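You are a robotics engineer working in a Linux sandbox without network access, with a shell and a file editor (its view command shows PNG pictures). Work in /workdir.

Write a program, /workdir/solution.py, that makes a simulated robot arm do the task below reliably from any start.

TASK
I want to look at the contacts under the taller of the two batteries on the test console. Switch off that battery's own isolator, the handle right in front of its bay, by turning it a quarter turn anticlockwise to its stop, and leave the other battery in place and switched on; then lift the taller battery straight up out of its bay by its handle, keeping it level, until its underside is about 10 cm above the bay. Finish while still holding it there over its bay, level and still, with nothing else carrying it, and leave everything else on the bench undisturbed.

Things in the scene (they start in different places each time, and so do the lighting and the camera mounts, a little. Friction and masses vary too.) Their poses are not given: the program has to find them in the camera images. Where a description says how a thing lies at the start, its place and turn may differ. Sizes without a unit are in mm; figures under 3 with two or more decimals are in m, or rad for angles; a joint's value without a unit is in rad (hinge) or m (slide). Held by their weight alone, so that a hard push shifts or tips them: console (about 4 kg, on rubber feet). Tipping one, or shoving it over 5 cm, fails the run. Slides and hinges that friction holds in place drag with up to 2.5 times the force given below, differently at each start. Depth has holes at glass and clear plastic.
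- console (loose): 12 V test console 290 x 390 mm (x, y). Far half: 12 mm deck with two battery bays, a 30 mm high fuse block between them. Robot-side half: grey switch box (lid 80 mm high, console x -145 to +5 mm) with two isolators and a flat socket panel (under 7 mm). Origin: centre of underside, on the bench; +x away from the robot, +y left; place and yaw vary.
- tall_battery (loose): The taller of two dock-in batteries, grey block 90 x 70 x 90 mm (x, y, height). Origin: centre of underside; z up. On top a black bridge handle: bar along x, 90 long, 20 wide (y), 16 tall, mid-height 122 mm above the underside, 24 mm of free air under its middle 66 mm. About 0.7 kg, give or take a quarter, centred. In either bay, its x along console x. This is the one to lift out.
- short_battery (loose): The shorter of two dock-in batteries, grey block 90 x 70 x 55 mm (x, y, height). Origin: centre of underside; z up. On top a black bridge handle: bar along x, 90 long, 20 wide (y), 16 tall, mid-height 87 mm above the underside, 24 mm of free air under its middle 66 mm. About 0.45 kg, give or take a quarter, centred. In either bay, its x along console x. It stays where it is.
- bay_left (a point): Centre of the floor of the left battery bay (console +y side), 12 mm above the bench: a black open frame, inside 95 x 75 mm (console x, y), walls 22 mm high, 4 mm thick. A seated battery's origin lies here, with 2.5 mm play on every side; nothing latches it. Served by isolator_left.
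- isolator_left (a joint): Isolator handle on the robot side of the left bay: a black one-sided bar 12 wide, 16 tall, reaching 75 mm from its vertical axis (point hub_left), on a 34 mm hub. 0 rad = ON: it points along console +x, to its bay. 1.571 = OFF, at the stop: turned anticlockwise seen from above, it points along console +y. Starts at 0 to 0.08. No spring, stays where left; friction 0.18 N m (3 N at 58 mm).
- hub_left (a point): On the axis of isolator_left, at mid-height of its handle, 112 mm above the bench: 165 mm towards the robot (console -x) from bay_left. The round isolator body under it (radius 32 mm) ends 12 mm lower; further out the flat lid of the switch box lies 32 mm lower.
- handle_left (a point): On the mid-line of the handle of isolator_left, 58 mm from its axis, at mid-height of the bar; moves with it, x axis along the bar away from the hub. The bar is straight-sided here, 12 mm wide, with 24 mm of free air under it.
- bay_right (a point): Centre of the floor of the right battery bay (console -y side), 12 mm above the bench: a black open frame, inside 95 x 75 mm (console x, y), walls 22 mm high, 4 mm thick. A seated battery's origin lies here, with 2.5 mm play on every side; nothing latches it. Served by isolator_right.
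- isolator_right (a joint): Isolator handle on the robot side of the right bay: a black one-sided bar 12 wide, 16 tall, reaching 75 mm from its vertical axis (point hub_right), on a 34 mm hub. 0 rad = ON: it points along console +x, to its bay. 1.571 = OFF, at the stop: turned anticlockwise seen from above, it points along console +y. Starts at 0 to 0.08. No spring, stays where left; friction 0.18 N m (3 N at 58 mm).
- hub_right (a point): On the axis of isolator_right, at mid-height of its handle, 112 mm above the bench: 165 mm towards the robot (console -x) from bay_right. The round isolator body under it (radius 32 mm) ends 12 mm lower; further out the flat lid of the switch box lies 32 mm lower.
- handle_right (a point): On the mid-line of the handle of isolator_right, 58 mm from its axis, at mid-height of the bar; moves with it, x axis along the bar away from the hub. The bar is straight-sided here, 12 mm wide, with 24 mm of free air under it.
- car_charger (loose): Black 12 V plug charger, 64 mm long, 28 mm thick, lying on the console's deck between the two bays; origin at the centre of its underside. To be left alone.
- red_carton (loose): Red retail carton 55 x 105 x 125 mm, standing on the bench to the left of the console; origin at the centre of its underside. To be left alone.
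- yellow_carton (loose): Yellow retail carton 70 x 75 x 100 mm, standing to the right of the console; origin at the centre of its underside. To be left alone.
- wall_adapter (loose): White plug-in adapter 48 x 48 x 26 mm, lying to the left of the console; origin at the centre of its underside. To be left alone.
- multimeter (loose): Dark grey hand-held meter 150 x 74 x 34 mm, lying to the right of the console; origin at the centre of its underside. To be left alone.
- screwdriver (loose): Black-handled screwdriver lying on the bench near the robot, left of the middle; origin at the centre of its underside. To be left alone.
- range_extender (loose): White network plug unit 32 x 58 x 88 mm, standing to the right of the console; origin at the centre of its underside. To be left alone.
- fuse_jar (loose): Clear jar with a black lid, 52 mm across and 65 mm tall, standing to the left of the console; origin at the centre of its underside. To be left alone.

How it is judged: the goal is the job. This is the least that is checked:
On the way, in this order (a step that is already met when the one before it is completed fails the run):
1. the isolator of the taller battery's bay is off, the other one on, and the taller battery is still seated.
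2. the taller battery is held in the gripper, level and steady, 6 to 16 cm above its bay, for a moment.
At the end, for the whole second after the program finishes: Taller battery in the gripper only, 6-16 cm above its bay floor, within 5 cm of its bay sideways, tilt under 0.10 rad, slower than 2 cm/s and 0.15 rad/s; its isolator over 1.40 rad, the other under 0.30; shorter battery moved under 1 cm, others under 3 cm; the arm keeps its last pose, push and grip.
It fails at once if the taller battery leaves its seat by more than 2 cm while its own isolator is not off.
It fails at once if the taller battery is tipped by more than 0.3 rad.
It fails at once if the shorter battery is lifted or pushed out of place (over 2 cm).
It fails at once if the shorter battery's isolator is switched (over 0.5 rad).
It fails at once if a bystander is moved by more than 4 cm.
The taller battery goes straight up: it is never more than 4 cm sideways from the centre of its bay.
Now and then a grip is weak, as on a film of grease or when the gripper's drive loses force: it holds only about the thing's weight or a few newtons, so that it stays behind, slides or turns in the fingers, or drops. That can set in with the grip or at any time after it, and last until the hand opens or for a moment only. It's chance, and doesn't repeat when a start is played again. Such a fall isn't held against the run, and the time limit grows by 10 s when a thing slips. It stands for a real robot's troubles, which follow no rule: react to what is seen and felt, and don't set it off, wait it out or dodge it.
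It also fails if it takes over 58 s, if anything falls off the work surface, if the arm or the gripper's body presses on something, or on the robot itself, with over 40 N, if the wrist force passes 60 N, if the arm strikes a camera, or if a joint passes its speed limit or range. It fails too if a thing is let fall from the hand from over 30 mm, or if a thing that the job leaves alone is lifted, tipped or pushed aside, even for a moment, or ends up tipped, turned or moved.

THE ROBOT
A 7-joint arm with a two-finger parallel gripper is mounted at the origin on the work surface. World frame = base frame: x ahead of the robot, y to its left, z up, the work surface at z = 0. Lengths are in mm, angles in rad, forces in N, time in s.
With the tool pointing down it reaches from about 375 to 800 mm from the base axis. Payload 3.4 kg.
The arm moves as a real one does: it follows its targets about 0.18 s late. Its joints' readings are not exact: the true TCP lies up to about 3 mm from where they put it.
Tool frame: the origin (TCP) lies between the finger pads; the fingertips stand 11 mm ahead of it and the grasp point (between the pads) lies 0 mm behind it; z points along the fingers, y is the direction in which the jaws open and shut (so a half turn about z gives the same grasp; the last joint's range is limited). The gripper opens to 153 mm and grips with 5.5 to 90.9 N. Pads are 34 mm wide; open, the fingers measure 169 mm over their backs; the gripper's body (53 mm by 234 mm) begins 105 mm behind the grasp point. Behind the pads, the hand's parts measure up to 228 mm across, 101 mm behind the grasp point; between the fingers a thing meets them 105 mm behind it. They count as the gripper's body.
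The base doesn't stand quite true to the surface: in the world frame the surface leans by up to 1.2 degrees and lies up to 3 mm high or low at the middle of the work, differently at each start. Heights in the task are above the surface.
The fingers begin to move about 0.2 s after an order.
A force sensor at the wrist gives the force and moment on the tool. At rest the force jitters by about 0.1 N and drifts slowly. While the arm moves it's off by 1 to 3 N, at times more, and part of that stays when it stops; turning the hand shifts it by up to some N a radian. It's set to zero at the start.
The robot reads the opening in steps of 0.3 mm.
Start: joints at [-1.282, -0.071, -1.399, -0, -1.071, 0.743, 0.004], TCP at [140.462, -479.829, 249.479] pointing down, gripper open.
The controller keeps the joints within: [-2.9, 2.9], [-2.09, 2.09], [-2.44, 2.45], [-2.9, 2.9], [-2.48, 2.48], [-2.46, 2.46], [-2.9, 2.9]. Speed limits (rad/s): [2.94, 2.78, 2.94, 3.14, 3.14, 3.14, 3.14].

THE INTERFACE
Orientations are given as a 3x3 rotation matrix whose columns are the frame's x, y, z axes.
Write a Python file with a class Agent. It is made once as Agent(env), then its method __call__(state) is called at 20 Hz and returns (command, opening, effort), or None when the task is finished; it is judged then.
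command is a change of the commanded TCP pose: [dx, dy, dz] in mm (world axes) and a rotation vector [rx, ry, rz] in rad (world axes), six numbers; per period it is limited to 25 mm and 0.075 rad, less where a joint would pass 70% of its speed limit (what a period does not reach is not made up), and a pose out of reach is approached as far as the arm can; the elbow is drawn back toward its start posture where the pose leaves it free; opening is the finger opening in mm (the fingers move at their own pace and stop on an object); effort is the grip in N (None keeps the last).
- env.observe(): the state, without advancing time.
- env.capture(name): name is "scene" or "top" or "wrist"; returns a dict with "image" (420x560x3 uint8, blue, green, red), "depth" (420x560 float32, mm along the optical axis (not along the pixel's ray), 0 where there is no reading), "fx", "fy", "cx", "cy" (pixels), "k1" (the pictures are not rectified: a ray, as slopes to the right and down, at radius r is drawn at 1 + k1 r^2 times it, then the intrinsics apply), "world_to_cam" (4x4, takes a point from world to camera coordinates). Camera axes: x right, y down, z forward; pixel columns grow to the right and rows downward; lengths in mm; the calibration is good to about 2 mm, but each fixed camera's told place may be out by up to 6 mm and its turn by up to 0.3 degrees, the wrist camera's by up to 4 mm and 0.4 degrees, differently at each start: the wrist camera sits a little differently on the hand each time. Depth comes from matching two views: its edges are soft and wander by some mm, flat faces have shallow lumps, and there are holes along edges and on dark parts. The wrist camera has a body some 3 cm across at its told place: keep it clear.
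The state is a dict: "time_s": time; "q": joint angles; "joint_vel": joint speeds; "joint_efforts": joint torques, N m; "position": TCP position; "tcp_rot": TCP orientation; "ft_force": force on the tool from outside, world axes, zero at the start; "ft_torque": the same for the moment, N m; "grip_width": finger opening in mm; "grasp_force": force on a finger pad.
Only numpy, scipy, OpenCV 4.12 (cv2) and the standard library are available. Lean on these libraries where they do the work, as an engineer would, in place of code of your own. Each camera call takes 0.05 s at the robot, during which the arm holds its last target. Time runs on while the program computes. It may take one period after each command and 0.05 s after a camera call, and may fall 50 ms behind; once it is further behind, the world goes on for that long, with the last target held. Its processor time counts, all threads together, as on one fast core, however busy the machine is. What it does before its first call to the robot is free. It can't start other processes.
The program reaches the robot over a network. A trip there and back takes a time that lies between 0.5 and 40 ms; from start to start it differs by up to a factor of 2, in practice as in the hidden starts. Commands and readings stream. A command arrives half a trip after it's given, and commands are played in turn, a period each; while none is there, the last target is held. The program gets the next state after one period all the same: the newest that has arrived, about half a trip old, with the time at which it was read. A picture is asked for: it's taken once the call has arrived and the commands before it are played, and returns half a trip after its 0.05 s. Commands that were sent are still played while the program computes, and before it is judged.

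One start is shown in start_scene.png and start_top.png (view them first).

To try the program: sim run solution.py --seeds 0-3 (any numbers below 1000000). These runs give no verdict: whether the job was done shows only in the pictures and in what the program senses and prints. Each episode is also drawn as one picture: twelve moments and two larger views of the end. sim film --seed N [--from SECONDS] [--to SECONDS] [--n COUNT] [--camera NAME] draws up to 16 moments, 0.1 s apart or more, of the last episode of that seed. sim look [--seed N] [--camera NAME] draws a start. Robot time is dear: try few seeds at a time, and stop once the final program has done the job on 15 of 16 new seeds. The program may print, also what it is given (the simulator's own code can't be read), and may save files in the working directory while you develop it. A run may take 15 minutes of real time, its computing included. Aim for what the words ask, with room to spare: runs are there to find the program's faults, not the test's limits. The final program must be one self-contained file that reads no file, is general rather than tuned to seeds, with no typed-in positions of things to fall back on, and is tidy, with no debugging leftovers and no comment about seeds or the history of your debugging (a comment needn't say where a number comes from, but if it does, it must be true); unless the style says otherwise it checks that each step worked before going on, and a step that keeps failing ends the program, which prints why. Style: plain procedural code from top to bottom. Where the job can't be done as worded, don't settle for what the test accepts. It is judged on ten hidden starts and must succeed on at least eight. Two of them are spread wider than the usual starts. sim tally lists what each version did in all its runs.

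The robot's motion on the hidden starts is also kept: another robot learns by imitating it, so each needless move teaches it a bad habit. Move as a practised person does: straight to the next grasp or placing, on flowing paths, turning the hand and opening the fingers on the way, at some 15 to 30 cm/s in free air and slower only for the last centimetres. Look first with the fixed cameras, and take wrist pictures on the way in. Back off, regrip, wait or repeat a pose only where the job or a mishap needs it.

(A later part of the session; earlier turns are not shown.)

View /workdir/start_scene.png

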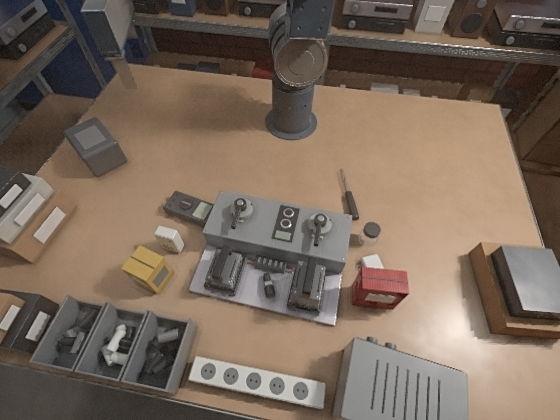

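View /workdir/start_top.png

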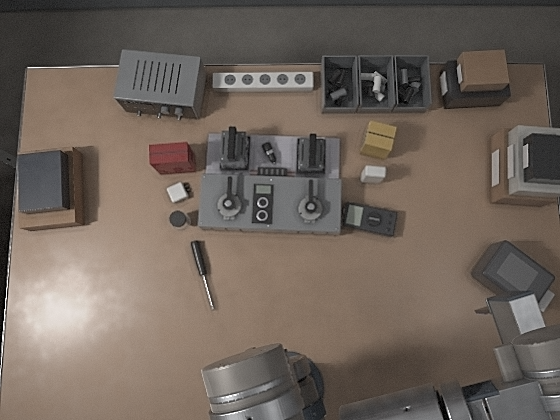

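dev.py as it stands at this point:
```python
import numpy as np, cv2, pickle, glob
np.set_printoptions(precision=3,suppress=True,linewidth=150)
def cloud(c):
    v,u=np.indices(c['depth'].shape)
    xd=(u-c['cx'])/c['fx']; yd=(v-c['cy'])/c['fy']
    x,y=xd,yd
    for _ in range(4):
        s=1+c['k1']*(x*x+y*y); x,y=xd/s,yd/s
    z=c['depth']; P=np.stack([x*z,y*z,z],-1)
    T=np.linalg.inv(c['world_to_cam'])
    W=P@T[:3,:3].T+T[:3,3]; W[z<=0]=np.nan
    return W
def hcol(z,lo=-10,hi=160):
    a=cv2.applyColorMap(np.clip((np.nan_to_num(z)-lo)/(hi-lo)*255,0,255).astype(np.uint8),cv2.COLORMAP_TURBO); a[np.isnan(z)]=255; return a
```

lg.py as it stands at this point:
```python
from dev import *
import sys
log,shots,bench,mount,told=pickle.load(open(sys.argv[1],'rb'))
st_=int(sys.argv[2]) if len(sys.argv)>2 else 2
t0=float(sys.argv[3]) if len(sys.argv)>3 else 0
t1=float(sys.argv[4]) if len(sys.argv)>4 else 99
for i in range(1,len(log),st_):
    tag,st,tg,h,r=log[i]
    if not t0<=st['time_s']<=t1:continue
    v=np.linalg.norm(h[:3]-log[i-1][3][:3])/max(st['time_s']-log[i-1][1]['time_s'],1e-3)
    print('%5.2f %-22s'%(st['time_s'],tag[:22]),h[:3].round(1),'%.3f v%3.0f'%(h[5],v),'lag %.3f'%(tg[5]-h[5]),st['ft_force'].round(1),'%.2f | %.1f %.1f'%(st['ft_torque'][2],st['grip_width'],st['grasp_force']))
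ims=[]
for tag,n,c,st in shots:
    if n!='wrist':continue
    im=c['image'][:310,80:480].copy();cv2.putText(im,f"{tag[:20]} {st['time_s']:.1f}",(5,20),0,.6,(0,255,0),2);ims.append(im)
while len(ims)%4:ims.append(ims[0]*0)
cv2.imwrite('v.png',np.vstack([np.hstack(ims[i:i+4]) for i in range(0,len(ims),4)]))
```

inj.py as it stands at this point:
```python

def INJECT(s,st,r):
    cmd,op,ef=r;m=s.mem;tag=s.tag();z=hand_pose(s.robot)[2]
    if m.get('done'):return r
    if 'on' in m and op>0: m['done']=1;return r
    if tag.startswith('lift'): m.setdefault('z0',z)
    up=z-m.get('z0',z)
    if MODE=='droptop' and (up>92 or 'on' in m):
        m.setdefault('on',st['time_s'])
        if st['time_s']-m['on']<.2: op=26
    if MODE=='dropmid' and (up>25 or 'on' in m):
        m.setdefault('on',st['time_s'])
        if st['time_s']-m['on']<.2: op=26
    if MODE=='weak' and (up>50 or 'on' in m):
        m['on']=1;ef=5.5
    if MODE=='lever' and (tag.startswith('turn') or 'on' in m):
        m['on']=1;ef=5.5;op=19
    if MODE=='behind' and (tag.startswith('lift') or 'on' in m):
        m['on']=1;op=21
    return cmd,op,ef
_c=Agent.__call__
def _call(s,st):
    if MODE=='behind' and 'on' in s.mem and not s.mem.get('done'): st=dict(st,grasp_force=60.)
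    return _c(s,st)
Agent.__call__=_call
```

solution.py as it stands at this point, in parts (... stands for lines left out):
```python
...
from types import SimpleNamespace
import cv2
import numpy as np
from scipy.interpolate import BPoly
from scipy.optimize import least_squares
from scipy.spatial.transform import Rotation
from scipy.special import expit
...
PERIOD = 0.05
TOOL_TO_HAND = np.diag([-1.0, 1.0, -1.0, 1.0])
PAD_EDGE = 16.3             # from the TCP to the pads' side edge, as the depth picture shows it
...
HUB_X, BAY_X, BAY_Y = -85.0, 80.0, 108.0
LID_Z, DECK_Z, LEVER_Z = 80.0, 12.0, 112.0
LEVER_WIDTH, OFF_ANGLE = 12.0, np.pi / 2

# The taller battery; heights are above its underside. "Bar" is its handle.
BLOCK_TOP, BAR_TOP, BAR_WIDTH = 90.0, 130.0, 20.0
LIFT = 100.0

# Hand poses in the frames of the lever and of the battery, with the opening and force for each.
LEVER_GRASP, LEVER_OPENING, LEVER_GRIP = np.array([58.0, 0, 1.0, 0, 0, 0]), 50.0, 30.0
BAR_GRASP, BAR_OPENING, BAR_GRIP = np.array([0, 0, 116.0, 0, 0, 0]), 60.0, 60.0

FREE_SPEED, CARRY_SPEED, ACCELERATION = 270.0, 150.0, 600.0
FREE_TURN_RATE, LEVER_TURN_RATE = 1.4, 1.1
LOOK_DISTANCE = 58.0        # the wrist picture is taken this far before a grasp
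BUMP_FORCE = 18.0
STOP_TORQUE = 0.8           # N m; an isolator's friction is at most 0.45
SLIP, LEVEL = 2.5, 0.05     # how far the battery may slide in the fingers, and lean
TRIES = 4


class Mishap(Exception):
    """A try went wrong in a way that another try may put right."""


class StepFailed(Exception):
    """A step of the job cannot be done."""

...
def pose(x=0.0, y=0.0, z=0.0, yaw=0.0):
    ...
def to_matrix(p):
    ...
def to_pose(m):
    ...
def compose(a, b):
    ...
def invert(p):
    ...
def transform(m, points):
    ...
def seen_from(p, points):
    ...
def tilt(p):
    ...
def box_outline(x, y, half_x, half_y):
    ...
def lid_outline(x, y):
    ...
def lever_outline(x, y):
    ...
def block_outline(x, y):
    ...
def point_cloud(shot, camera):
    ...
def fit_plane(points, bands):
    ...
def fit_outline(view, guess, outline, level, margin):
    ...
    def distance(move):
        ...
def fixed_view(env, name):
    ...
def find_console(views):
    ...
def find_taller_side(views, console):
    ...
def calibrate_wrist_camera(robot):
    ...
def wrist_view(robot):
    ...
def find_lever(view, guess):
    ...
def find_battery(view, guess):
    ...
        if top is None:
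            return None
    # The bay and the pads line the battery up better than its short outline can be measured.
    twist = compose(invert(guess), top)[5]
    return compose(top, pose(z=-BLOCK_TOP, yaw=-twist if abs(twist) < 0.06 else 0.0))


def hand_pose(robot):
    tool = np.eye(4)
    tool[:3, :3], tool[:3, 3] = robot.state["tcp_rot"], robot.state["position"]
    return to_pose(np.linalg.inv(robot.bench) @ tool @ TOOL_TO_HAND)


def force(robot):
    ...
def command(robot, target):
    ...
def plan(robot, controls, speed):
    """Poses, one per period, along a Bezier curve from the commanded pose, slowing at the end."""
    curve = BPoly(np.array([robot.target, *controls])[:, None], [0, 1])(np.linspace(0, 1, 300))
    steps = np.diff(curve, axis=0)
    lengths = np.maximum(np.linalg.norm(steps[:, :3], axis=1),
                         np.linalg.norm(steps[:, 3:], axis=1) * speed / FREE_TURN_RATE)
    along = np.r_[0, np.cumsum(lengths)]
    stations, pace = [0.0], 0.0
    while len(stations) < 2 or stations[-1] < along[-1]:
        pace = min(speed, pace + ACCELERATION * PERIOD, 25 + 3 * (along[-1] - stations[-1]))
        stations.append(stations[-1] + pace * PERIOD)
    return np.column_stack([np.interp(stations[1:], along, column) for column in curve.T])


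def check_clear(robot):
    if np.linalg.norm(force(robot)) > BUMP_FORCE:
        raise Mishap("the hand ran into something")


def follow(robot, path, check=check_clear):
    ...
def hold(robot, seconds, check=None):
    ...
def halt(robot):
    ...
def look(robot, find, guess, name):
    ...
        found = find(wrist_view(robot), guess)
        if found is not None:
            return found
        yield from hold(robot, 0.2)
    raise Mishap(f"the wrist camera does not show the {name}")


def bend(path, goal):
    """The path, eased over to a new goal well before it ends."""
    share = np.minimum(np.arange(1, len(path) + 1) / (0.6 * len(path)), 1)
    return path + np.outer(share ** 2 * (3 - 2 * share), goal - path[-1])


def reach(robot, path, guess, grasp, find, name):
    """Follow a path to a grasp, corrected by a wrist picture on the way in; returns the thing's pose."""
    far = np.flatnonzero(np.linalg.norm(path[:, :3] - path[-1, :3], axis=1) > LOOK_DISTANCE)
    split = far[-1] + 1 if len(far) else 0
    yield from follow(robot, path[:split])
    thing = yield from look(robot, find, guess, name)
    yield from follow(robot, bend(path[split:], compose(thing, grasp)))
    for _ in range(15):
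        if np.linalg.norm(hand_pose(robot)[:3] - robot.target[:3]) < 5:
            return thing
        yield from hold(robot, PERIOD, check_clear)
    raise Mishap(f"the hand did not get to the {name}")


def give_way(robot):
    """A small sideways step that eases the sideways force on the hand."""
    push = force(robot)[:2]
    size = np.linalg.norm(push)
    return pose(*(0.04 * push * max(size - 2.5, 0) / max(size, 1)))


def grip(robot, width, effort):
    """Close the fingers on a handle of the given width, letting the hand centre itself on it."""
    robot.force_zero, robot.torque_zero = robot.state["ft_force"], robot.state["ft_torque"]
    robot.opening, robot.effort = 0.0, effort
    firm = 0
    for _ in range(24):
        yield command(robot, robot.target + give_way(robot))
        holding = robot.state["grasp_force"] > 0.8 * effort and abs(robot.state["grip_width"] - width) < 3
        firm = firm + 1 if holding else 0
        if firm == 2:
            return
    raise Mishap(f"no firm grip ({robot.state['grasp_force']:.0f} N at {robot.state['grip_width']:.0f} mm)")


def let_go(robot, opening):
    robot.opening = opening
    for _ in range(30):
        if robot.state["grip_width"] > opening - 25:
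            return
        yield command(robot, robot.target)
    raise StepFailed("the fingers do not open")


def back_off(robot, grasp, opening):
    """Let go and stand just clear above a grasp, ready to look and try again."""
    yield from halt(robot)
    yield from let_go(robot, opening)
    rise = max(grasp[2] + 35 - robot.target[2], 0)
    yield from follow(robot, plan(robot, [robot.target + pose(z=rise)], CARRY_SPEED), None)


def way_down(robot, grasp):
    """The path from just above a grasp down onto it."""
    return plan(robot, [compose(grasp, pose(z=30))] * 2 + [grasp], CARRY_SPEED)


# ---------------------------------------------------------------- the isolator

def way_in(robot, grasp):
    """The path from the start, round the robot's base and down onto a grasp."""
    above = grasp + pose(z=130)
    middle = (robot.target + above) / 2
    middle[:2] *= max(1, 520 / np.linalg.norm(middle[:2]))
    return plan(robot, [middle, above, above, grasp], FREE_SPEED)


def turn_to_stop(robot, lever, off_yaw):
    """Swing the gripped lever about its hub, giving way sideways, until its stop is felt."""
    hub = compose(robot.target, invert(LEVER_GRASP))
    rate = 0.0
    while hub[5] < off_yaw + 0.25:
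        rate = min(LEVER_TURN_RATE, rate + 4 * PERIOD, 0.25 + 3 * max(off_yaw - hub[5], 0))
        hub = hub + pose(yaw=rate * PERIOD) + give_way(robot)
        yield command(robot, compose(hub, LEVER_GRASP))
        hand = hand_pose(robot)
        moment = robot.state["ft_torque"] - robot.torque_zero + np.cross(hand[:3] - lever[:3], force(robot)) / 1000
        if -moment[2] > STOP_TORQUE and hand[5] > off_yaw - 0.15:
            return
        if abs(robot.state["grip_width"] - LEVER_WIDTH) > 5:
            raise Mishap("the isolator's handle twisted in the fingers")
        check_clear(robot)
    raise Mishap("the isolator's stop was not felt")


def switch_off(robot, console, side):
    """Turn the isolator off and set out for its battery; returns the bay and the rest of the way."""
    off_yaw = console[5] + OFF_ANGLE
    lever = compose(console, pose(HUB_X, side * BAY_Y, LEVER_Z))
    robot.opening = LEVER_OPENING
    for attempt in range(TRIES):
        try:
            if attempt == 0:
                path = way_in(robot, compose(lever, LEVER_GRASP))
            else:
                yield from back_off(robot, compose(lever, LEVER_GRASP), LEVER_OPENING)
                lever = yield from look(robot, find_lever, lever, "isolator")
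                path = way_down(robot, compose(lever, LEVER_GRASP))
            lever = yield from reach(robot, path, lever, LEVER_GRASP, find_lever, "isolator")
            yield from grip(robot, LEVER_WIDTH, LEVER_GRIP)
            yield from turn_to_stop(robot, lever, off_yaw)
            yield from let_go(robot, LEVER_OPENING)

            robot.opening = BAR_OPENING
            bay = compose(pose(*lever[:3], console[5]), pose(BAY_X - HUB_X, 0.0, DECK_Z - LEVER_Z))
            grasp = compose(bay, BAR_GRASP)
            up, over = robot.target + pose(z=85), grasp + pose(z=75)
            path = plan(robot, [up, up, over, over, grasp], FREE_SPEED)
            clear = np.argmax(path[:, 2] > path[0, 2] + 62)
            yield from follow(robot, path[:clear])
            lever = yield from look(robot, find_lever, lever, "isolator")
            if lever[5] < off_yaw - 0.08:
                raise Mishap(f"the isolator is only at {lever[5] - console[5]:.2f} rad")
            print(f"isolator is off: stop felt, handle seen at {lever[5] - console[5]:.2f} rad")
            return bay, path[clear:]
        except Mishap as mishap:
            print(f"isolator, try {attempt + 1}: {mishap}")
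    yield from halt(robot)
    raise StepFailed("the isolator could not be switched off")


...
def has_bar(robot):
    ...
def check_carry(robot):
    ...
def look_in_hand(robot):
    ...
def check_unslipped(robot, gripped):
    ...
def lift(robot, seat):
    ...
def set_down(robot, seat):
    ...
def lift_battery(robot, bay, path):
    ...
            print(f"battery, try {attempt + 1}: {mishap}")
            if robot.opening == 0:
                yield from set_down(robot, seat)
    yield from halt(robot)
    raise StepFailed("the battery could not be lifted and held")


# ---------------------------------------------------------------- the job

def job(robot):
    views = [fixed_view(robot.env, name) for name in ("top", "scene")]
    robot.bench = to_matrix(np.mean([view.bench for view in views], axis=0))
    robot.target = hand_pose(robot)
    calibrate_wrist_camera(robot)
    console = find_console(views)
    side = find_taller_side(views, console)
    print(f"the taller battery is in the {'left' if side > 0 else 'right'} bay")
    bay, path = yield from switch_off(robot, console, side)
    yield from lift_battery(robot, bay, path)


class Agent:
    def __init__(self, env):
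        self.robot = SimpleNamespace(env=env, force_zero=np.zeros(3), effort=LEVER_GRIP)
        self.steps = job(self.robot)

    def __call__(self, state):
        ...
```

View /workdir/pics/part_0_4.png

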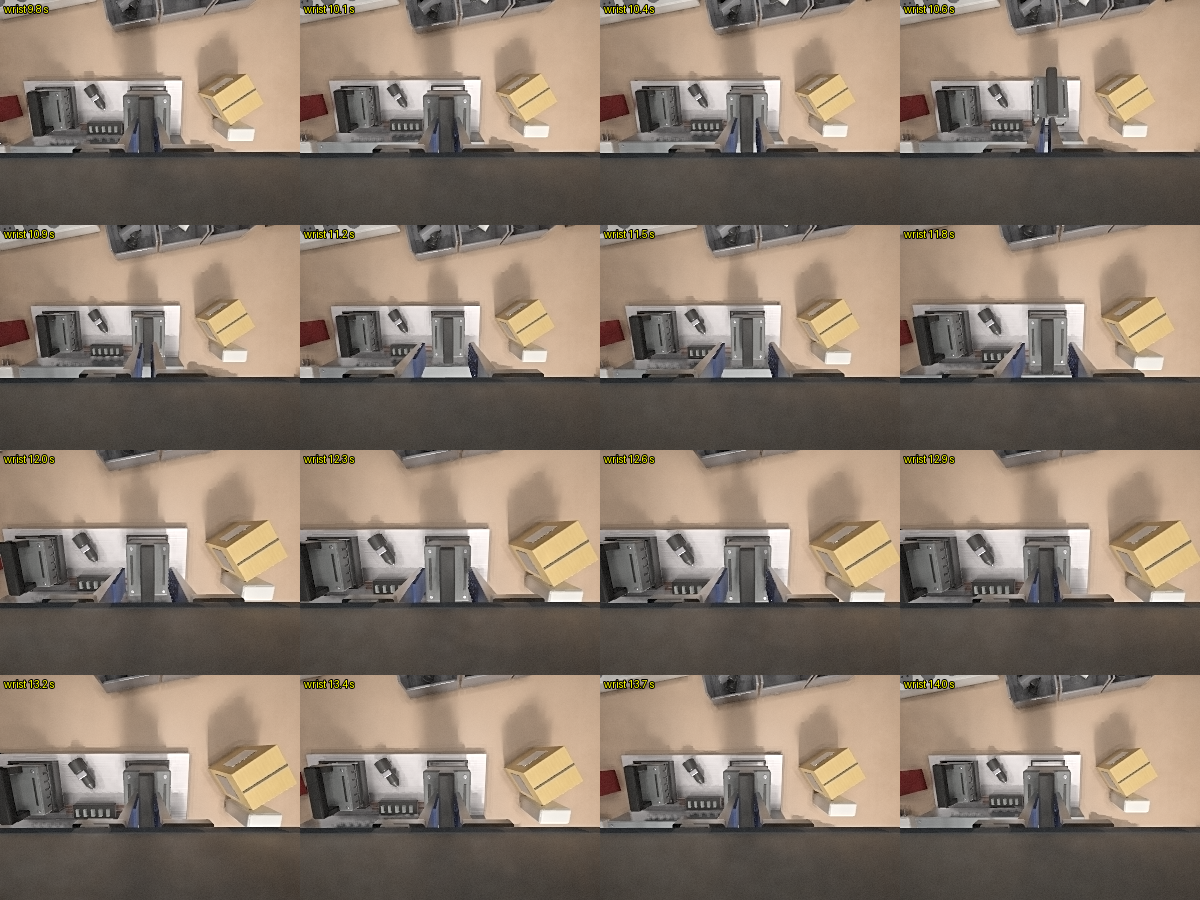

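```bash
cd /workdir; cat > t3.py <<'E'
from dev import *
from solution import *
import sys
for f in sorted(glob.glob('data/r_*'))[int(sys.argv[1]):]:
    log,shots,bench,mount,told=pickle.load(open(f,'rb'))
    r=SimpleNamespace(bench=bench,mount=mount,told_mount=told,env=SimpleNamespace())
    g=[l for l in log if l[0].startswith('lift')][0][3];bay=pose(g[0],g[1],g[2]-116,g[5]);print(f,bay,mount[:3,3])
    out=[]
    for tag,n,c,st in shots[5:]:
        if n!='wrist':continue
        r.state=st;r.env.capture=lambda n:c;v=wrist_view(r)
        held=st['grasp_force']>1
        B=find_battery(v,compose(v.hand,invert(BAR_GRASP)) if held else bay)
        if B is None:print('   None',st['time_s']);continue
        print('   %.1f'%st['time_s'],'H' if held else ' ',B-bay,compose(invert(v.hand),B)[:5] if held else '')
E
OMP_NUM_THREADS=1 python3 t3.py 0
```

```text
data/r_1799215427.151.pkl [687.791 -44.678  11.556   0.      0.     -0.17 ] [ 72.012  -3.095 195.718]
   7.8   [-0.262  0.785 -1.045  0.001  0.001  0.   ] 
   9.3 H [-0.009  1.2   -0.771  0.002  0.008 -0.   ] [  -0.373    1.112 -116.77     0.002    0.01 ]
   9.7 H [-2.674  1.06   4.808 -0.001  0.012  0.   ] [  -0.142    0.754 -116.8     -0.001    0.007]
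   10.4 H [-0.113  0.01  92.857 -0.005  0.003 -0.001] [  -0.497    0.713 -116.747   -0.003    0.013]
   10.9 H [-0.513  0.308 99.118 -0.005  0.003 -0.   ] [  -0.442    0.603 -116.77    -0.003    0.012]
data/r_1799215428.175.pkl [676.276 140.543  19.742   0.      0.     -0.151] [ 69.49   -4.227 195.74 ]
   8.2   [-0.484  0.182 -1.066 -0.001  0.002  0.   ] 
   9.7 H [-0.641  1.596 -0.747  0.003  0.021 -0.   ] [  -0.847    1.557 -116.762    0.004    0.02 ]
   10.1 H [-2.637  0.276  4.707  0.     0.021 -0.   ] [   0.031    0.959 -116.817    0.003    0.015]
   10.9 H [-0.713  0.648 92.941 -0.001  0.004  0.   ] [  -0.815    0.899 -116.694    0.002    0.022]
   11.3 H [-0.411  0.603 98.934 -0.004 -0.004 -0.   ] [  -0.208    1.251 -116.853    0.       0.016]
data/r_1799215428.193.pkl [ 663.557 -225.538   20.727    0.       0.      -0.089] [ 71.162  -6.998 195.747]
   7.4   [-0.38   0.076 -0.56  -0.002 -0.001  0.   ] 
   8.9 H [-0.584  0.893 -0.691  0.001  0.019 -0.   ] [  -0.895    1.146 -116.696    0.004    0.021]
   9.2 H [-2.605  1.913  3.408  0.006  0.015 -0.   ] [   0.653    1.239 -117.993    0.006    0.009]
   10.1 H [ 0.909  0.259 90.818  0.    -0.011 -0.   ] [   0.746    0.71  -118.802    0.004    0.007]
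   10.5 H [ 0.568  1.127 97.18   0.001 -0.011 -0.   ] [   0.667    1.444 -118.716    0.004    0.008]
data/r_1799215428.582.pkl [ 665.574 -151.217   16.683    0.       0.       0.045] [ 72.721  -3.475 195.736]
   7.4   [ 0.124 -0.038 -1.17  -0.005 -0.004 -0.   ] 
   8.9 H [-0.202  0.329 -1.338 -0.003  0.016 -0.   ] [  -0.976    0.912 -117.347    0.003    0.022]
   9.2 H [-2.165  0.905  4.085 -0.001  0.015  0.   ] [  -0.215    0.698 -117.341    0.002    0.016]
   10.1 H [-0.453  0.095 92.69  -0.001  0.004 -0.   ] [  -1.212    1.093 -117.224    0.002    0.025]
   10.5 H [-0.137  0.155 98.838  0.003 -0.004 -0.   ] [  -0.481    0.921 -117.394    0.005    0.018]
data/r_1799215487.646.pkl [ 604.126 -155.022   11.708    0.       0.      -0.162] [ 68.918  -4.233 195.737]
   7.5   [-0.731  0.783 -1.082  0.002  0.    -0.   ] 
   8.9 H [-0.133  1.069 -1.09   0.002  0.014  0.   ] [  -0.504    0.748 -117.078   -0.       0.015]
   9.2 H [-3.019  1.622  4.436  0.     0.017  0.   ] [  -0.061    0.512 -117.079   -0.003    0.011]
   10.1 H [-0.149  0.974 92.758 -0.001  0.002  0.   ] [  -0.598    0.846 -117.046   -0.002    0.016]
   None 10.4083
   11.1   [-2.539 -0.843 -1.127  0.001  0.002 -0.   ] 
   11.5   [-1.942 -0.046 -1.217  0.004 -0.002  0.   ] 
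   12.8 H [-3.595  0.869 -0.667  0.003  0.024  0.   ] [  -2.721    0.813 -116.536   -0.001    0.028]
   13.2 H [-3.143  0.448  4.899 -0.003  0.009  0.   ] [  -0.456    0.32  -116.785   -0.007    0.01 ]
   14.0 H [-3.547  0.439 92.714 -0.005  0.001  0.   ] [  -2.529    0.523 -116.661   -0.007    0.026]
   14.5 H [-3.245 -0.201 98.686 -0.005 -0.005  0.   ] [  -2.069    0.133 -116.777   -0.007    0.023]
data/r_1799215508.857.pkl [670.513 102.747  14.774   0.      0.     -0.092] [ 67.028  -3.206 195.724]
   8.3   [-0.471  0.572 -1.18  -0.001 -0.001 -0.   ] 
   9.6 H [-0.251  1.192 -0.972  0.003  0.009  0.   ] [  -0.744    1.246 -116.968    0.004    0.012]
   10.0 H [-2.563  0.607  5.244  0.002  0.01  -0.   ] [   0.143    1.291 -117.036    0.004    0.006]
   10.5   [ 0.588 -0.024  4.546  0.071  0.085  0.   ] 
   11.1   [ 1.145  2.928 -1.327  0.007  0.001  0.   ] 
   11.3   [ 0.882  2.602 -1.302  0.005  0.001  0.   ] 
   12.6 H [ 1.131  3.108 -0.965 -0.002  0.001  0.   ] [  -0.738    0.16  -116.746   -0.007    0.002]
   13.0 H [-1.876  2.647  4.722 -0.003  0.01   0.001] [  -0.662    0.022 -116.721   -0.007    0.005]
   13.8 H [ 0.501  2.499 93.086  0.     0.007  0.   ] [  -1.46    -0.118 -116.652   -0.006    0.01 ]
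   14.3 H [ 0.214  2.301 98.97  -0.001  0.006  0.   ] [  -1.114   -0.182 -116.694   -0.007    0.008]
data/r_1799215528.300.pkl [ 651.05  -128.088   17.314    0.       0.      -0.104] [ 70.055  -3.067 195.734]
   7.7   [-0.615  0.843 -1.125 -0.     0.004 -0.   ] 
   9.0 H [-0.268  1.76  -1.117  0.006  0.012 -0.   ] [  -0.299    1.773 -117.158    0.006    0.011]
   9.4 H [-2.222  2.066  4.522  0.006  0.012  0.   ] [   0.187    1.66  -117.162    0.006    0.005]
   9.9 H [ 1.942  0.294 69.415  0.001  0.003 -0.001] [  -0.273    1.707 -117.36     0.004    0.012]
   10.4 H [-1.974  0.227 38.729  0.002  0.007  0.   ] [  -0.904    1.339 -117.251    0.005    0.018]
   11.9   [-0.182  0.205 -1.332  0.005  0.004  0.   ] 
   11.9   [-0.35   0.266 -1.247  0.004  0.006 -0.   ] 
   12.7 H [-1.067  0.955 -0.933  0.005  0.016  0.   ] [  -0.801    1.019 -115.816    0.002    0.011]
   13.0 H [-2.717  0.897  7.938  0.005  0.02   0.   ] [  -0.739    0.605 -115.81     0.001    0.011]
   13.8 H [-0.655  1.197 92.939 -0.002 -0.002  0.   ] [  -0.604    1.588 -115.914   -0.001    0.008]
   14.3 H [-0.812  0.073 98.795 -0.003 -0.007  0.   ] [  -0.003    0.524 -115.989   -0.001    0.003]
data/r_1799215545.462.pkl [642.72  216.162  21.413   0.      0.     -0.042] [ 70.127  -5.287 195.739]
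   6.2   [ 0.088  1.684 -1.461  0.001  0.008 -0.   ] 
   None 10.1167
   11.1   [-1.571  0.274 -1.128 -0.002  0.007 -0.   ] 
   12.5 H [-0.8    0.837 -1.143 -0.001  0.019 -0.   ] [  -0.281    1.106 -117.142    0.002    0.014]
   12.8 H [-2.715 -0.086  5.245 -0.004  0.02  -0.   ] [   0.435    1.095 -117.223    0.001    0.009]
   13.6 H [ 0.273  0.251 92.577 -0.001 -0.005 -0.   ] [   0.695    1.016 -117.273    0.001    0.007]
   14.1 H [-0.792  0.257 98.876 -0.001 -0.002 -0.   ] [   0.026    1.166 -117.208    0.001    0.013]
data/r_1799215565.015.pkl [615.428 159.909  16.86    0.      0.      0.078] [ 70.704  -5.587 195.748]
   8.3   [-1.144  0.504 -1.072  0.     0.004 -0.   ] 
   9.7 H [-1.378  1.105 -0.524  0.006  0.019 -0.   ] [  -1.122    1.132 -116.519    0.006    0.018]
   10.0 H [-3.707  0.665 -0.572  0.004  0.021 -0.   ] [  -0.338    1.481 -122.875    0.005    0.013]
   10.2 H [-3.208  0.748 -0.765  0.005  0.017 -0.   ] [  -5.662    0.553 -141.317    0.004    0.021]
   10.7   [-2.054  0.676 -1.102  0.001  0.005  0.   ] 
   10.7   [-2.271 -0.045 -1.058  0.001  0.007  0.   ] 
   11.8 H [-2.842 -0.195 -0.599  0.005  0.015  0.   ] [  -1.168    0.446 -116.548    0.004    0.01 ]
   12.2 H [-3.159  0.429  5.748  0.007  0.013  0.   ] [  -0.308    1.328 -116.58     0.006    0.005]
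   13.0 H [-3.026  0.13  93.234  0.003  0.003  0.   ] [  -1.249    1.071 -116.53     0.006    0.012]
   13.4 H [-3.715 -0.054 99.002  0.002  0.005  0.   ] [  -1.708    1.193 -116.497    0.006    0.015]
```

```bash
cd /workdir; python3 - <<'E'
s=open('solution.py').read()
def rep(a,b):
    global s
    assert s.count(a)==1,a
    s=s.replace(a,b)
def between(a,b,new):
    global s
    i=s.index(a);j=s.index(b,i) if b else len(s)
    s=s[:i]+new+s[j:]
between("# Hand poses in the frames","class Mishap",'''FREE_SPEED, CARRY_SPEED, SEATING_SPEED = 270.0, 150.0, 45.0
FREE_TURN_RATE, LEVER_TURN_RATE = 1.4, 1.1
RAMP_TIME = 0.45
LOOK_DISTANCE = 58.0        # the wrist picture is taken this far before a grasp
BUMP_FORCE = 18.0
STOP_TORQUE = 0.8           # N m; an isolator's friction is at most 0.45
SLIDE, CREEP = 3.0, 0.8     # how far the battery may slide in the fingers: in all, and while at rest
LEAN = 0.06
TRIES = 5


''')
rep("pace + ACCELERATION * PERIOD","pace + speed * PERIOD / RAMP_TIME")
rep('''def hand_pose(robot):''','''def find_resting_battery(view, guess):
    """As find_battery, but one that is level to within the picture's noise is taken as level."""
    battery = find_battery(view, guess)
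    if battery is None or tilt(battery) > 0.025:
        return battery
    grasp = compose(battery, BAR.grasp)
    return compose(pose(*grasp[:3], grasp[5]), invert(BAR.grasp))


# How each handle is found and taken; `grasp` is the hand's pose in the frame that `find` returns.
LEVER = SimpleNamespace(name="isolator", find=find_lever, grasp=pose(58.0, 0.0, 1.0),
                        width=LEVER_WIDTH, opening=50.0, effort=30.0)
BAR = SimpleNamespace(name="battery", find=find_resting_battery, grasp=pose(z=116.0),
                      width=BAR_WIDTH, opening=60.0, effort=60.0)


def look(robot, handle, guess):
    found = handle.find(wrist_view(robot), guess)
    if found is None:
        raise Mishap(f"the wrist camera does not show the {handle.name}")
    return found


def hand_pose(robot):''')
between("def check_clear","def way_in",'''def bend(path, goal):
    """The path, eased over to a new goal well before it ends."""
    share = np.minimum(np.arange(1, len(path) + 1) / (0.6 * len(path)), 1)
    return path + np.outer(share ** 2 * (3 - 2 * share), goal - path[-1])


def plan_down(robot, goal, speed):
    """A path that lines up over the goal as it comes down onto it."""
    return plan(robot, [np.r_[goal[:2], robot.target[2], goal[3:]], goal], speed)


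def check_clear(robot):
    if np.linalg.norm(force(robot)) > BUMP_FORCE:
        raise Mishap("the hand ran into something")


def follow(robot, path, check=check_clear):
    for target in path:
        yield command(robot, target)
        if check:
            check(robot)


def hold(robot, seconds, check=None):
    yield from follow(robot, [robot.target] * round(seconds / PERIOD), check)


def halt(robot):
    """Bring the commanded pose back to where the hand is, so that it presses no further."""
    gap = hand_pose(robot) - robot.target
    count = 1 + int(max(np.linalg.norm(gap[:3]) / 15, np.linalg.norm(gap[3:]) / 0.05))
    yield from follow(robot, np.linspace(robot.target, robot.target + gap, count + 1)[1:], None)


def ease_off(robot):
    """After a mishap, stop pressing if the hand is up against something."""
    if np.linalg.norm(force(robot)) > 0.75 * BUMP_FORCE:
        yield from halt(robot)


def reach(robot, handle, guess, path):
    """Follow a path to a grasp, corrected by a wrist picture on the way in; returns the pose seen."""
    far = np.flatnonzero(np.linalg.norm(path[:, :3] - path[-1, :3], axis=1) > LOOK_DISTANCE)
    split = far[-1] + 1 if len(far) else 0
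    yield from follow(robot, path[:split])
    found = look(robot, handle, guess)
    yield from follow(robot, bend(path[split:], compose(found, handle.grasp)))
    for _ in range(15):
        if np.linalg.norm(hand_pose(robot)[:3] - robot.target[:3]) < 5:
            return found
        yield from hold(robot, PERIOD, check_clear)
    robot.target = hand_pose(robot)
    raise Mishap(f"the hand did not get to the {handle.name}")


def give_way(robot):
    """A small sideways step that eases the sideways force on the hand."""
    push = force(robot)[:2]
    size = np.linalg.norm(push)
    return pose(*(0.04 * push * max(size - 2.5, 0) / max(size, 1)))


def grip(robot, handle):
    """Close the fingers on a handle, letting the hand centre itself on it."""
    robot.force_zero, robot.torque_zero = robot.state["ft_force"], robot.state["ft_torque"]
    robot.opening, robot.effort = 0.0, handle.effort
    firm = 0
    for _ in range(24):
        yield command(robot, robot.target + give_way(robot))
        squeeze, width = robot.state["grasp_force"], robot.state["grip_width"]
        firm = firm + 1 if squeeze > 0.8 * handle.effort and abs(width - handle.width) < 3 else 0
        if firm == 2:
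            return
    raise Mishap(f"no firm grip ({squeeze:.0f} N at {width:.0f} mm)")


def let_go(robot, handle):
    robot.opening = handle.opening
    for _ in range(40):
        if robot.state["grip_width"] > handle.width + 15:
            return
        yield command(robot, robot.target)
    raise StepFailed("the fingers do not open")


def start_over(robot, handle, guess):
    """Let go and find the handle again; returns its pose and the path to a new grasp."""
    yield from let_go(robot, handle)
    yield from hold(robot, 0.15)
    found = handle.find(wrist_view(robot), guess)
    grasp = compose(guess if found is None else found, handle.grasp)
    if found is None or np.linalg.norm(grasp[:2] - robot.target[:2]) > 10:
        above = grasp + pose(z=70)
        raised = np.r_[robot.target[:2], max(robot.target[2], above[2]), robot.target[3:]]
        yield from follow(robot, plan(robot, [raised, raised, above], CARRY_SPEED), None)
        yield from hold(robot, 0.15)
        found = look(robot, handle, guess)
    if tilt(found) > 0.45:
        raise StepFailed(f"the {handle.name} has fallen over")
    return found, plan_down(robot, compose(found, handle.grasp), CARRY_SPEED)


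# ---------------------------------------------------------------- the isolator

''')
between("def switch_off","# ---------------------------------------------------------------- the job",'''def way_over(robot, grasp):
    """The path up off the lever, across and down onto a grasp."""
    up, above = robot.target + pose(z=85), grasp + pose(z=75)
    return plan(robot, [up, up, above, above, grasp], FREE_SPEED)


def switch_off(robot, console, side):
    """Turn the isolator off and set out for its battery; returns the bay and the rest of the way."""
    off_yaw = console[5] + OFF_ANGLE
    lever = compose(console, pose(HUB_X, side * BAY_Y, LEVER_Z))
    path = way_in(robot, compose(lever, LEVER.grasp))
    for attempt in range(TRIES):
        try:
            if attempt > 0:
                lever, path = yield from start_over(robot, LEVER, lever)
            lever = yield from reach(robot, LEVER, lever, path)
            yield from grip(robot, LEVER)
            yield from turn_to_stop(robot, lever, off_yaw)
            yield from let_go(robot, LEVER)

            robot.opening = BAR.opening
            bay = compose(pose(*lever[:3], console[5]), pose(BAY_X - HUB_X, 0.0, DECK_Z - LEVER_Z))
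            path = way_over(robot, compose(bay, BAR.grasp))
            clear = np.argmax(path[:, 2] > path[0, 2] + 62)
            yield from follow(robot, path[:clear])
            angle = look(robot, LEVER, lever)[5] - console[5]
            if angle < OFF_ANGLE - 0.08:
                raise Mishap(f"the isolator is only at {angle:.2f} rad")
            print(f"the isolator is off: stop felt, handle seen at {angle:.2f} rad")
            return bay, path[clear:]
        except Mishap as mishap:
            print(f"isolator, try {attempt + 1}: {mishap}")
            yield from ease_off(robot)
    raise StepFailed("the isolator could not be switched off")


# ---------------------------------------------------------------- the battery

def has_bar(robot):
    return robot.state["grip_width"] > BAR_WIDTH - 6


def check_carry(robot):
    if not has_bar(robot):
        raise Mishap("the battery slipped out of the fingers")
    if robot.state["grasp_force"] < 0.5 * BAR.effort:
        raise Mishap("the grip lost its force")
    if np.linalg.norm(force(robot)) > BUMP_FORCE + 10:
        raise Mishap("the battery is caught")


def look_in_hand(robot):
    """The battery's pose in the hand's frame."""
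    for _ in range(2):
        view = wrist_view(robot)
        battery = find_battery(view, compose(view.hand, invert(BAR.grasp)))
        if battery is not None:
            return compose(invert(view.hand), battery)
    raise Mishap("the wrist camera does not show the battery in the hand")


def check_unslipped(robot, before, allowed):
    """Look whether the battery hangs in the hand as it did before; returns how it hangs now."""
    in_hand = look_in_hand(robot)
    slide, swing = before[2] - in_hand[2], tilt(in_hand - before)
    if slide > allowed or swing > LEAN:
        raise Mishap(f"the battery slid {slide:.0f} mm and swung {swing:.2f} rad in the fingers")
    return in_hand


def lift(robot, battery, seat):
    """Raise the gripped battery to hang level over its seat, and check that it stays there."""
    gripped = look_in_hand(robot)
    seated = battery[2] < seat[2] + 4 and tilt(battery) < LEAN
    over = robot.target if seated else seat
    goal = compose(pose(over[0], over[1], seat[2] + LIFT, over[5]), BAR.grasp)
    path = plan(robot, [robot.target + pose(z=40), robot.target + pose(z=60), goal], CARRY_SPEED)
    unseated = np.argmax(path[:, 2] > path[0, 2] + 30)
    yield from follow(robot, path[:unseated], check_carry)
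    check_unslipped(robot, gripped, SLIDE)
    yield from follow(robot, path[unseated:], check_carry)
    in_hand = check_unslipped(robot, gripped, SLIDE)
    yield from hold(robot, 0.4, check_carry)
    in_hand = check_unslipped(robot, in_hand, CREEP)
    yield from hold(robot, PERIOD, check_carry)

    held = compose(hand_pose(robot), in_hand)
    height, weight = held[2] - seat[2], -force(robot)[2]
    report = f"{height:.0f} mm above its bay, tilt {tilt(held):.3f} rad, weight {weight:.1f} N"
    if abs(height - LIFT) > 15 or tilt(held) > LEAN or weight < 2.5:
        raise Mishap(f"the battery hangs badly: {report}")
    print(f"holding the battery {report}")


def set_down(robot, seat):
    """Lower a badly held battery into its bay, looking again on the way as it may still slide."""
    for clearance, speed in ((35.0, CARRY_SPEED), (-1.0, SEATING_SPEED)):
        if not has_bar(robot):
            return
        try:
            in_hand = look_in_hand(robot)
        except Mishap:
            in_hand = invert(BAR.grasp)
        height = compose(hand_pose(robot), in_hand)[2] - seat[2]
        if height < clearance + 3:
            continue
        path = plan_down(robot, compose(seat + pose(z=clearance), invert(in_hand)), speed)
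        for target in [*path, *[path[-1]] * 3]:
            if force(robot)[2] > 6 or not has_bar(robot):
                yield from halt(robot)
                return
            yield command(robot, target)


def lift_battery(robot, bay, path):
    battery, seat = bay, None
    for attempt in range(TRIES):
        try:
            if attempt > 0:
                battery, path = yield from start_over(robot, BAR, bay)
            battery = yield from reach(robot, BAR, battery, path)
            if seat is None:
                seat = pose(*battery[:3], battery[5])
            yield from grip(robot, BAR)
            yield from lift(robot, battery, seat)
            return
        except Mishap as mishap:
            print(f"battery, try {attempt + 1}: {mishap}")
            yield from ease_off(robot)
            if robot.opening == 0:
                yield from set_down(robot, seat)
    raise StepFailed("the battery could not be lifted and held")


''')
s=s.replace("LEVER_GRASP","LEVER.grasp")
rep("force_zero=np.zeros(3), effort=LEVER_GRIP)","force_zero=np.zeros(3),\n                                     opening=LEVER.opening, effort=LEVER.effort)")
rep('''    robot.target = hand_pose(robot)
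    raise Mishap(f"the hand did not''','''    raise Mishap(f"the hand did not''')
open('solution.py','w').write(s)
s=open('inj.py').read()
s=s.replace("    if MODE=='weak'","""    if MODE in('perchy','perchx') and up>20 and 'on' not in m or MODE in('perchy','perchx') and 'on' in m:
        m.setdefault('on',st['time_s']);dt=st['time_s']-m['on']
        m['n']=m.get('n',0)+1
        if m['n']<=4:
            k=1 if MODE=='perchy' else 0
            cmd=cmd.copy();cmd[k]+=2;m['off']=m.get('off',0)+2
        if 5<=m['n']<=8: op=26
        if 12<=m['n']<=15:
            k=1 if MODE=='perchy' else 0
            cmd=cmd.copy();cmd[k]-=2
    if MODE=='weak'""").replace("if 'on' in m and op>0: m['done']=1;return r","if 'on' in m and op>0 and (not MODE.startswith('perch') or m['n']>=15): m['done']=1;return r")
open('inj.py','w').write(s)
E
sed -i 's/BAR_GRASP/BAR.grasp/' t3.py
cat > mk.sh <<'E'
(cat solution.py hook.py; echo "MODE='$1'"; cat inj.py) > inj_$1.py; sim run inj_$1.py --seeds $2
E
sh mk.sh perchy 9; sh mk.sh perchx 10; sh mk.sh lever 11; sh mk.sh weak 12
```

```text
seed 9: ran (15.13 s, 0.07 s of it while the program computed)
  peaks (forces smoothed over 0.04 s; joint_speed as a share of its limit): {'wrist_N': 11.3, 'joint_speed': 0.4}
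  printed:
    the taller battery is in the left bay
    the isolator is off: stop felt, handle seen at 1.57 rad
    battery, try 1: the grip lost its force
    battery, try 2: the wrist camera does not show the battery
    battery, try 3: the wrist camera does not show the battery
    battery, try 4: the wrist camera does not show the battery
    battery, try 5: the wrist camera does not show the battery
    giving up: the battery could not be lifted and held
    /workdir/data/r_1799215711.393.pkl
seed 9 drawn, picture: /workdir/pics/film_16_9.png
1 run
seed 10: ran (16.62 s, 0.07 s of it while the program computed)
  peaks (forces smoothed over 0.04 s; joint_speed as a share of its limit): {'wrist_N': 10.71, 'joint_speed': 0.42}
  printed:
    the taller battery is in the right bay
    the isolator is off: stop felt, handle seen at 1.59 rad
    battery, try 1: the grip lost its force
    holding the battery 100 mm above its bay, tilt 0.007 rad, weight 6.8 N
    /workdir/data/r_1799215733.156.pkl
seed 10 drawn, picture: /workdir/pics/film_17_10.png
1 run
seed 11: ran (14.33 s, 0.06 s of it while the program computed)
  peaks (forces smoothed over 0.04 s; joint_speed as a share of its limit): {'wrist_N': 12.43, 'joint_speed': 0.39}
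  printed:
    the taller battery is in the left bay
    isolator, try 1: the isolator's handle twisted in the fingers
    the isolator is off: stop felt, handle seen at 1.58 rad
    holding the battery 99 mm above its bay, tilt 0.016 rad, weight 7.7 N
    /workdir/data/r_1799215755.460.pkl
seed 11 drawn, picture: /workdir/pics/film_18_11.png
1 run
seed 12: ran (17.03 s)
  peaks (forces smoothed over 0.04 s; joint_speed as a share of its limit): {'wrist_N': 10.71, 'joint_speed': 0.4}
  printed:
    the taller battery is in the right bay
    the isolator is off: stop felt, handle seen at 1.59 rad
    battery, try 1: the grip lost its force
    holding the battery 100 mm above its bay, tilt 0.020 rad, weight 7.7 N
    /workdir/data/r_1799215782.191.pkl
seed 12 drawn, picture: /workdir/pics/film_19_12.png
1 run
```

```bash
cd /workdir; python3 lg.py data/r_1799215711.393.pkl 3 10; OMP_NUM_THREADS=1 python3 t3.py -4 | tail -45; sim film --seed 9 --from 10.2 --to 12 --n 12 --camera scene
```

View /workdir/v.png

```text
10.18 lift/follow            [595.  129.7 152.9] 0.118 v113 lag 0.000 [-0.9  0.7 -5.8] 0.01 | 19.6 60.0
10.32 lift/follow            [595.5 130.  168.5] 0.116 v105 lag 0.001 [ 0.3 -0.4 -7.4] 0.01 | 19.6 60.0
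10.47 lift/follow            [595.3 134.1 188.3] 0.117 v150 lag 0.001 [-0.9  0.6 -7.1] 0.01 | 19.6 60.0
10.62 set_down               [596.8 137.7 208.4] 0.118 v122 lag -0.001 [-0.1  0.4 -0.5] 0.00 | 22.6 0.0
10.83 set_down               [596.8 138.  221.4] 0.118 v 18 lag 0.000 [0.1 0.7 0.5] 0.02 | 21.3 0.0
10.98 start_over/let_go      [593.9 136.4 217.7] 0.118 v 52 lag -0.000 [-0.8 -0.1 -0.4] -0.01 | 1.7 0.0
11.13 start_over/let_go      [594.1 136.4 219. ] 0.118 v 38 lag -0.000 [-1.   0.3  0. ] -0.00 | 0.3 0.0
11.28 start_over/let_go      [596.7 137.  222.4] 0.118 v 13 lag -0.000 [-0.   0.5  0.2] 0.00 | 22.6 0.0
11.43 start_over/hold/follow [596.3 137.2 222.1] 0.118 v  4 lag -0.000 [-0.6  0.5 -0.3] 0.00 | 54.1 0.0
11.65 start_over/follow      [596.1 137.3 221.7] 0.118 v  2 lag -0.000 [-0.5  0.3 -0.1] -0.01 | 59.8 0.0
11.80 start_over/follow      [595.8 137.  220.8] 0.118 v 14 lag -0.000 [-0.8  1.   0.1] 0.01 | 60.2 0.0
11.95 start_over/follow      [595.8 134.9 215. ] 0.118 v 55 lag -0.000 [0.1 0.6 0. ] 0.00 | 60.2 0.0
12.10 start_over/hold/follow [594.7 131.8 206.8] 0.117 v 54 lag 0.000 [-0.7  0.8 -0.6] 0.01 | 60.2 0.0
12.25 start_over/hold/follow [594.5 130.2 202.6] 0.117 v 17 lag 0.001 [-0.2  0.2 -0.7] 0.01 | 60.2 0.0
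12.46 start_over/follow      [595.1 130.2 202.3] 0.118 v  1 lag 0.000 [-0.3  0.5 -0.1] -0.00 | 60.2 0.0
12.68 start_over/hold/follow [595.2 130.2 202.3] 0.118 v  1 lag -0.000 [-0.6  0.4  0.1] 0.00 | 60.2 0.0
12.88 start_over/hold/follow [595.1 130.1 202.1] 0.118 v  2 lag -0.000 [-0.3  0.3 -0. ] 0.01 | 60.2 0.0
13.09 start_over/hold/follow [595.1 130.1 202. ] 0.118 v  0 lag -0.000 [-0.2  0.2 -0.1] 0.00 | 60.2 0.0
13.30 start_over/hold/follow [595.1 130.1 202. ] 0.118 v  0 lag 0.000 [-0.5  0.3 -0. ] 0.00 | 60.2 0.0
13.51 start_over/hold/follow [595. 130. 202.] 0.118 v  0 lag 0.000 [-0.5  0.1 -0.2] -0.02 | 60.2 0.0
13.66                        [595.1 130.1 202. ] 0.118 v  1 lag 0.000 [-0.4  0.3 -0.2] -0.00 | 60.2 0.0
data/r_1799215711.393.pkl [595.587 129.854  16.223   0.      0.      0.118] [ 69.767  -2.599 195.712]
   8.2   [ 0.043  0.55  -1.104  0.001 -0.004 -0.   ] 
   9.6 H [-0.574  1.043 -0.871  0.006  0.018  0.   ] [  -0.722    1.055 -116.9      0.006    0.02 ]
   10.1 H [-2.894 -0.31   8.353  0.     0.021 -0.   ] [  -0.534    0.313 -116.996    0.001    0.018]
   None 10.625
   None 11.5333
   None 12.25
   None 12.4583
   None 12.725
   None 12.9333
   None 13.1917
   None 13.4
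   None 13.6583
data/r_1799215733.156.pkl [ 626.699 -119.103   13.963    0.       0.      -0.142] [ 71.688  -6.891 195.755]
   7.6   [-1.039  0.322 -0.559  0.001  0.005 -0.   ] 
   9.0 H [ 0.889  0.998 -0.671  0.004  0.003  0.   ] [   0.571    1.123 -116.66     0.004    0.004]
   9.4 H [-1.487  1.322  8.651 -0.001  0.008  0.   ] [   0.534    0.918 -116.738   -0.001    0.004]
   None 10.0
   10.9   [14.381 -1.245 11.56   0.004 -0.275  0.   ] 
   11.7   [14.202 -1.475 11.714  0.003 -0.274 -0.   ] 
   12.0   [14.331 -1.372 11.734  0.001 -0.276 -0.   ] 
   13.3 H [13.816 -1.015 11.658  0.    -0.268  0.   ] [  -1.272    0.693 -116.492   -0.001    0.009]
   13.8 H [ 9.312 -0.147 19.631 -0.002 -0.254  0.001] [  -2.068    0.474 -116.537   -0.003    0.014]
   14.6 H [ 3.595 -0.573 97.036 -0.008 -0.034  0.   ] [  -1.288   -0.031 -116.6     -0.008    0.007]
   15.1 H [-2.247  0.844 99.125 -0.004  0.006  0.   ] [  -1.282    0.365 -116.595   -0.004    0.007]
data/r_1799215755.460.pkl [621.591  51.662  18.87    0.      0.     -0.187] [ 72.991  -2.947 195.745]
   5.1   [ 1.017 -0.13  -1.004 -0.005 -0.     0.   ] 
   None 8.7
   9.7   [-0.018 -0.387 -1.108 -0.005 -0.003  0.   ] 
   11.1 H [-0.221  0.762 -1.144  0.002  0.012  0.   ] [  -0.614    0.704 -117.147    0.002    0.014]
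   11.5 H [-3.039  0.206  7.903 -0.005  0.019 -0.   ] [  -0.526    0.528 -117.154   -0.004    0.015]
   12.3 H [-0.185  0.125 91.592 -0.003  0.006  0.   ] [   0.046    0.221 -117.364   -0.003    0.007]
   12.8 H [-1.603 -0.099 97.723 -0.005  0.016  0.   ] [  -0.813   -0.092 -117.177   -0.004    0.016]
data/r_1799215782.191.pkl [602.389  16.47   17.957   0.      0.     -0.128] [ 68.705  -4.569 195.746]
   7.9   [-1.229  0.723 -1.098  0.003  0.007 -0.   ] 
   9.3 H [-1.169  1.563 -0.335  0.003  0.025  0.   ] [  -1.598    1.403 -116.318    0.003    0.027]
   9.8 H [-3.589  1.117  8.802 -0.     0.028 -0.   ] [  -1.2      1.161 -116.44     0.001    0.024]
   10.2 H [-0.673  1.319 63.773  0.004  0.023 -0.   ] [  -1.343    1.221 -116.712    0.003    0.026]
   11.2 H [-0.115  0.227 35.797 -0.002 -0.003  0.   ] [  -1.108    1.466 -116.786    0.002    0.024]
   13.0   [-1.036  0.469 -0.815  0.005  0.004 -0.   ] 
   13.0   [-1.091  0.236 -0.845  0.005  0.003 -0.   ] 
   13.8 H [-2.655  1.027 -0.327  0.005  0.023  0.   ] [  -2.188    1.636 -115.697    0.005    0.024]
   14.2 H [-3.292  0.518 11.257  0.001  0.019  0.   ] [  -1.52     1.278 -115.85     0.002    0.018]
   15.0 H [-2.937  0.979 93.35   0.004  0.027  0.   ] [  -2.418    1.297 -115.659    0.003    0.028]
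   15.5 H [-2.714  0.673 99.099  0.003  0.02   0.   ] [  -1.703    1.216 -115.823    0.003    0.02 ]
picture: /workdir/pics/part_1_9.png
```

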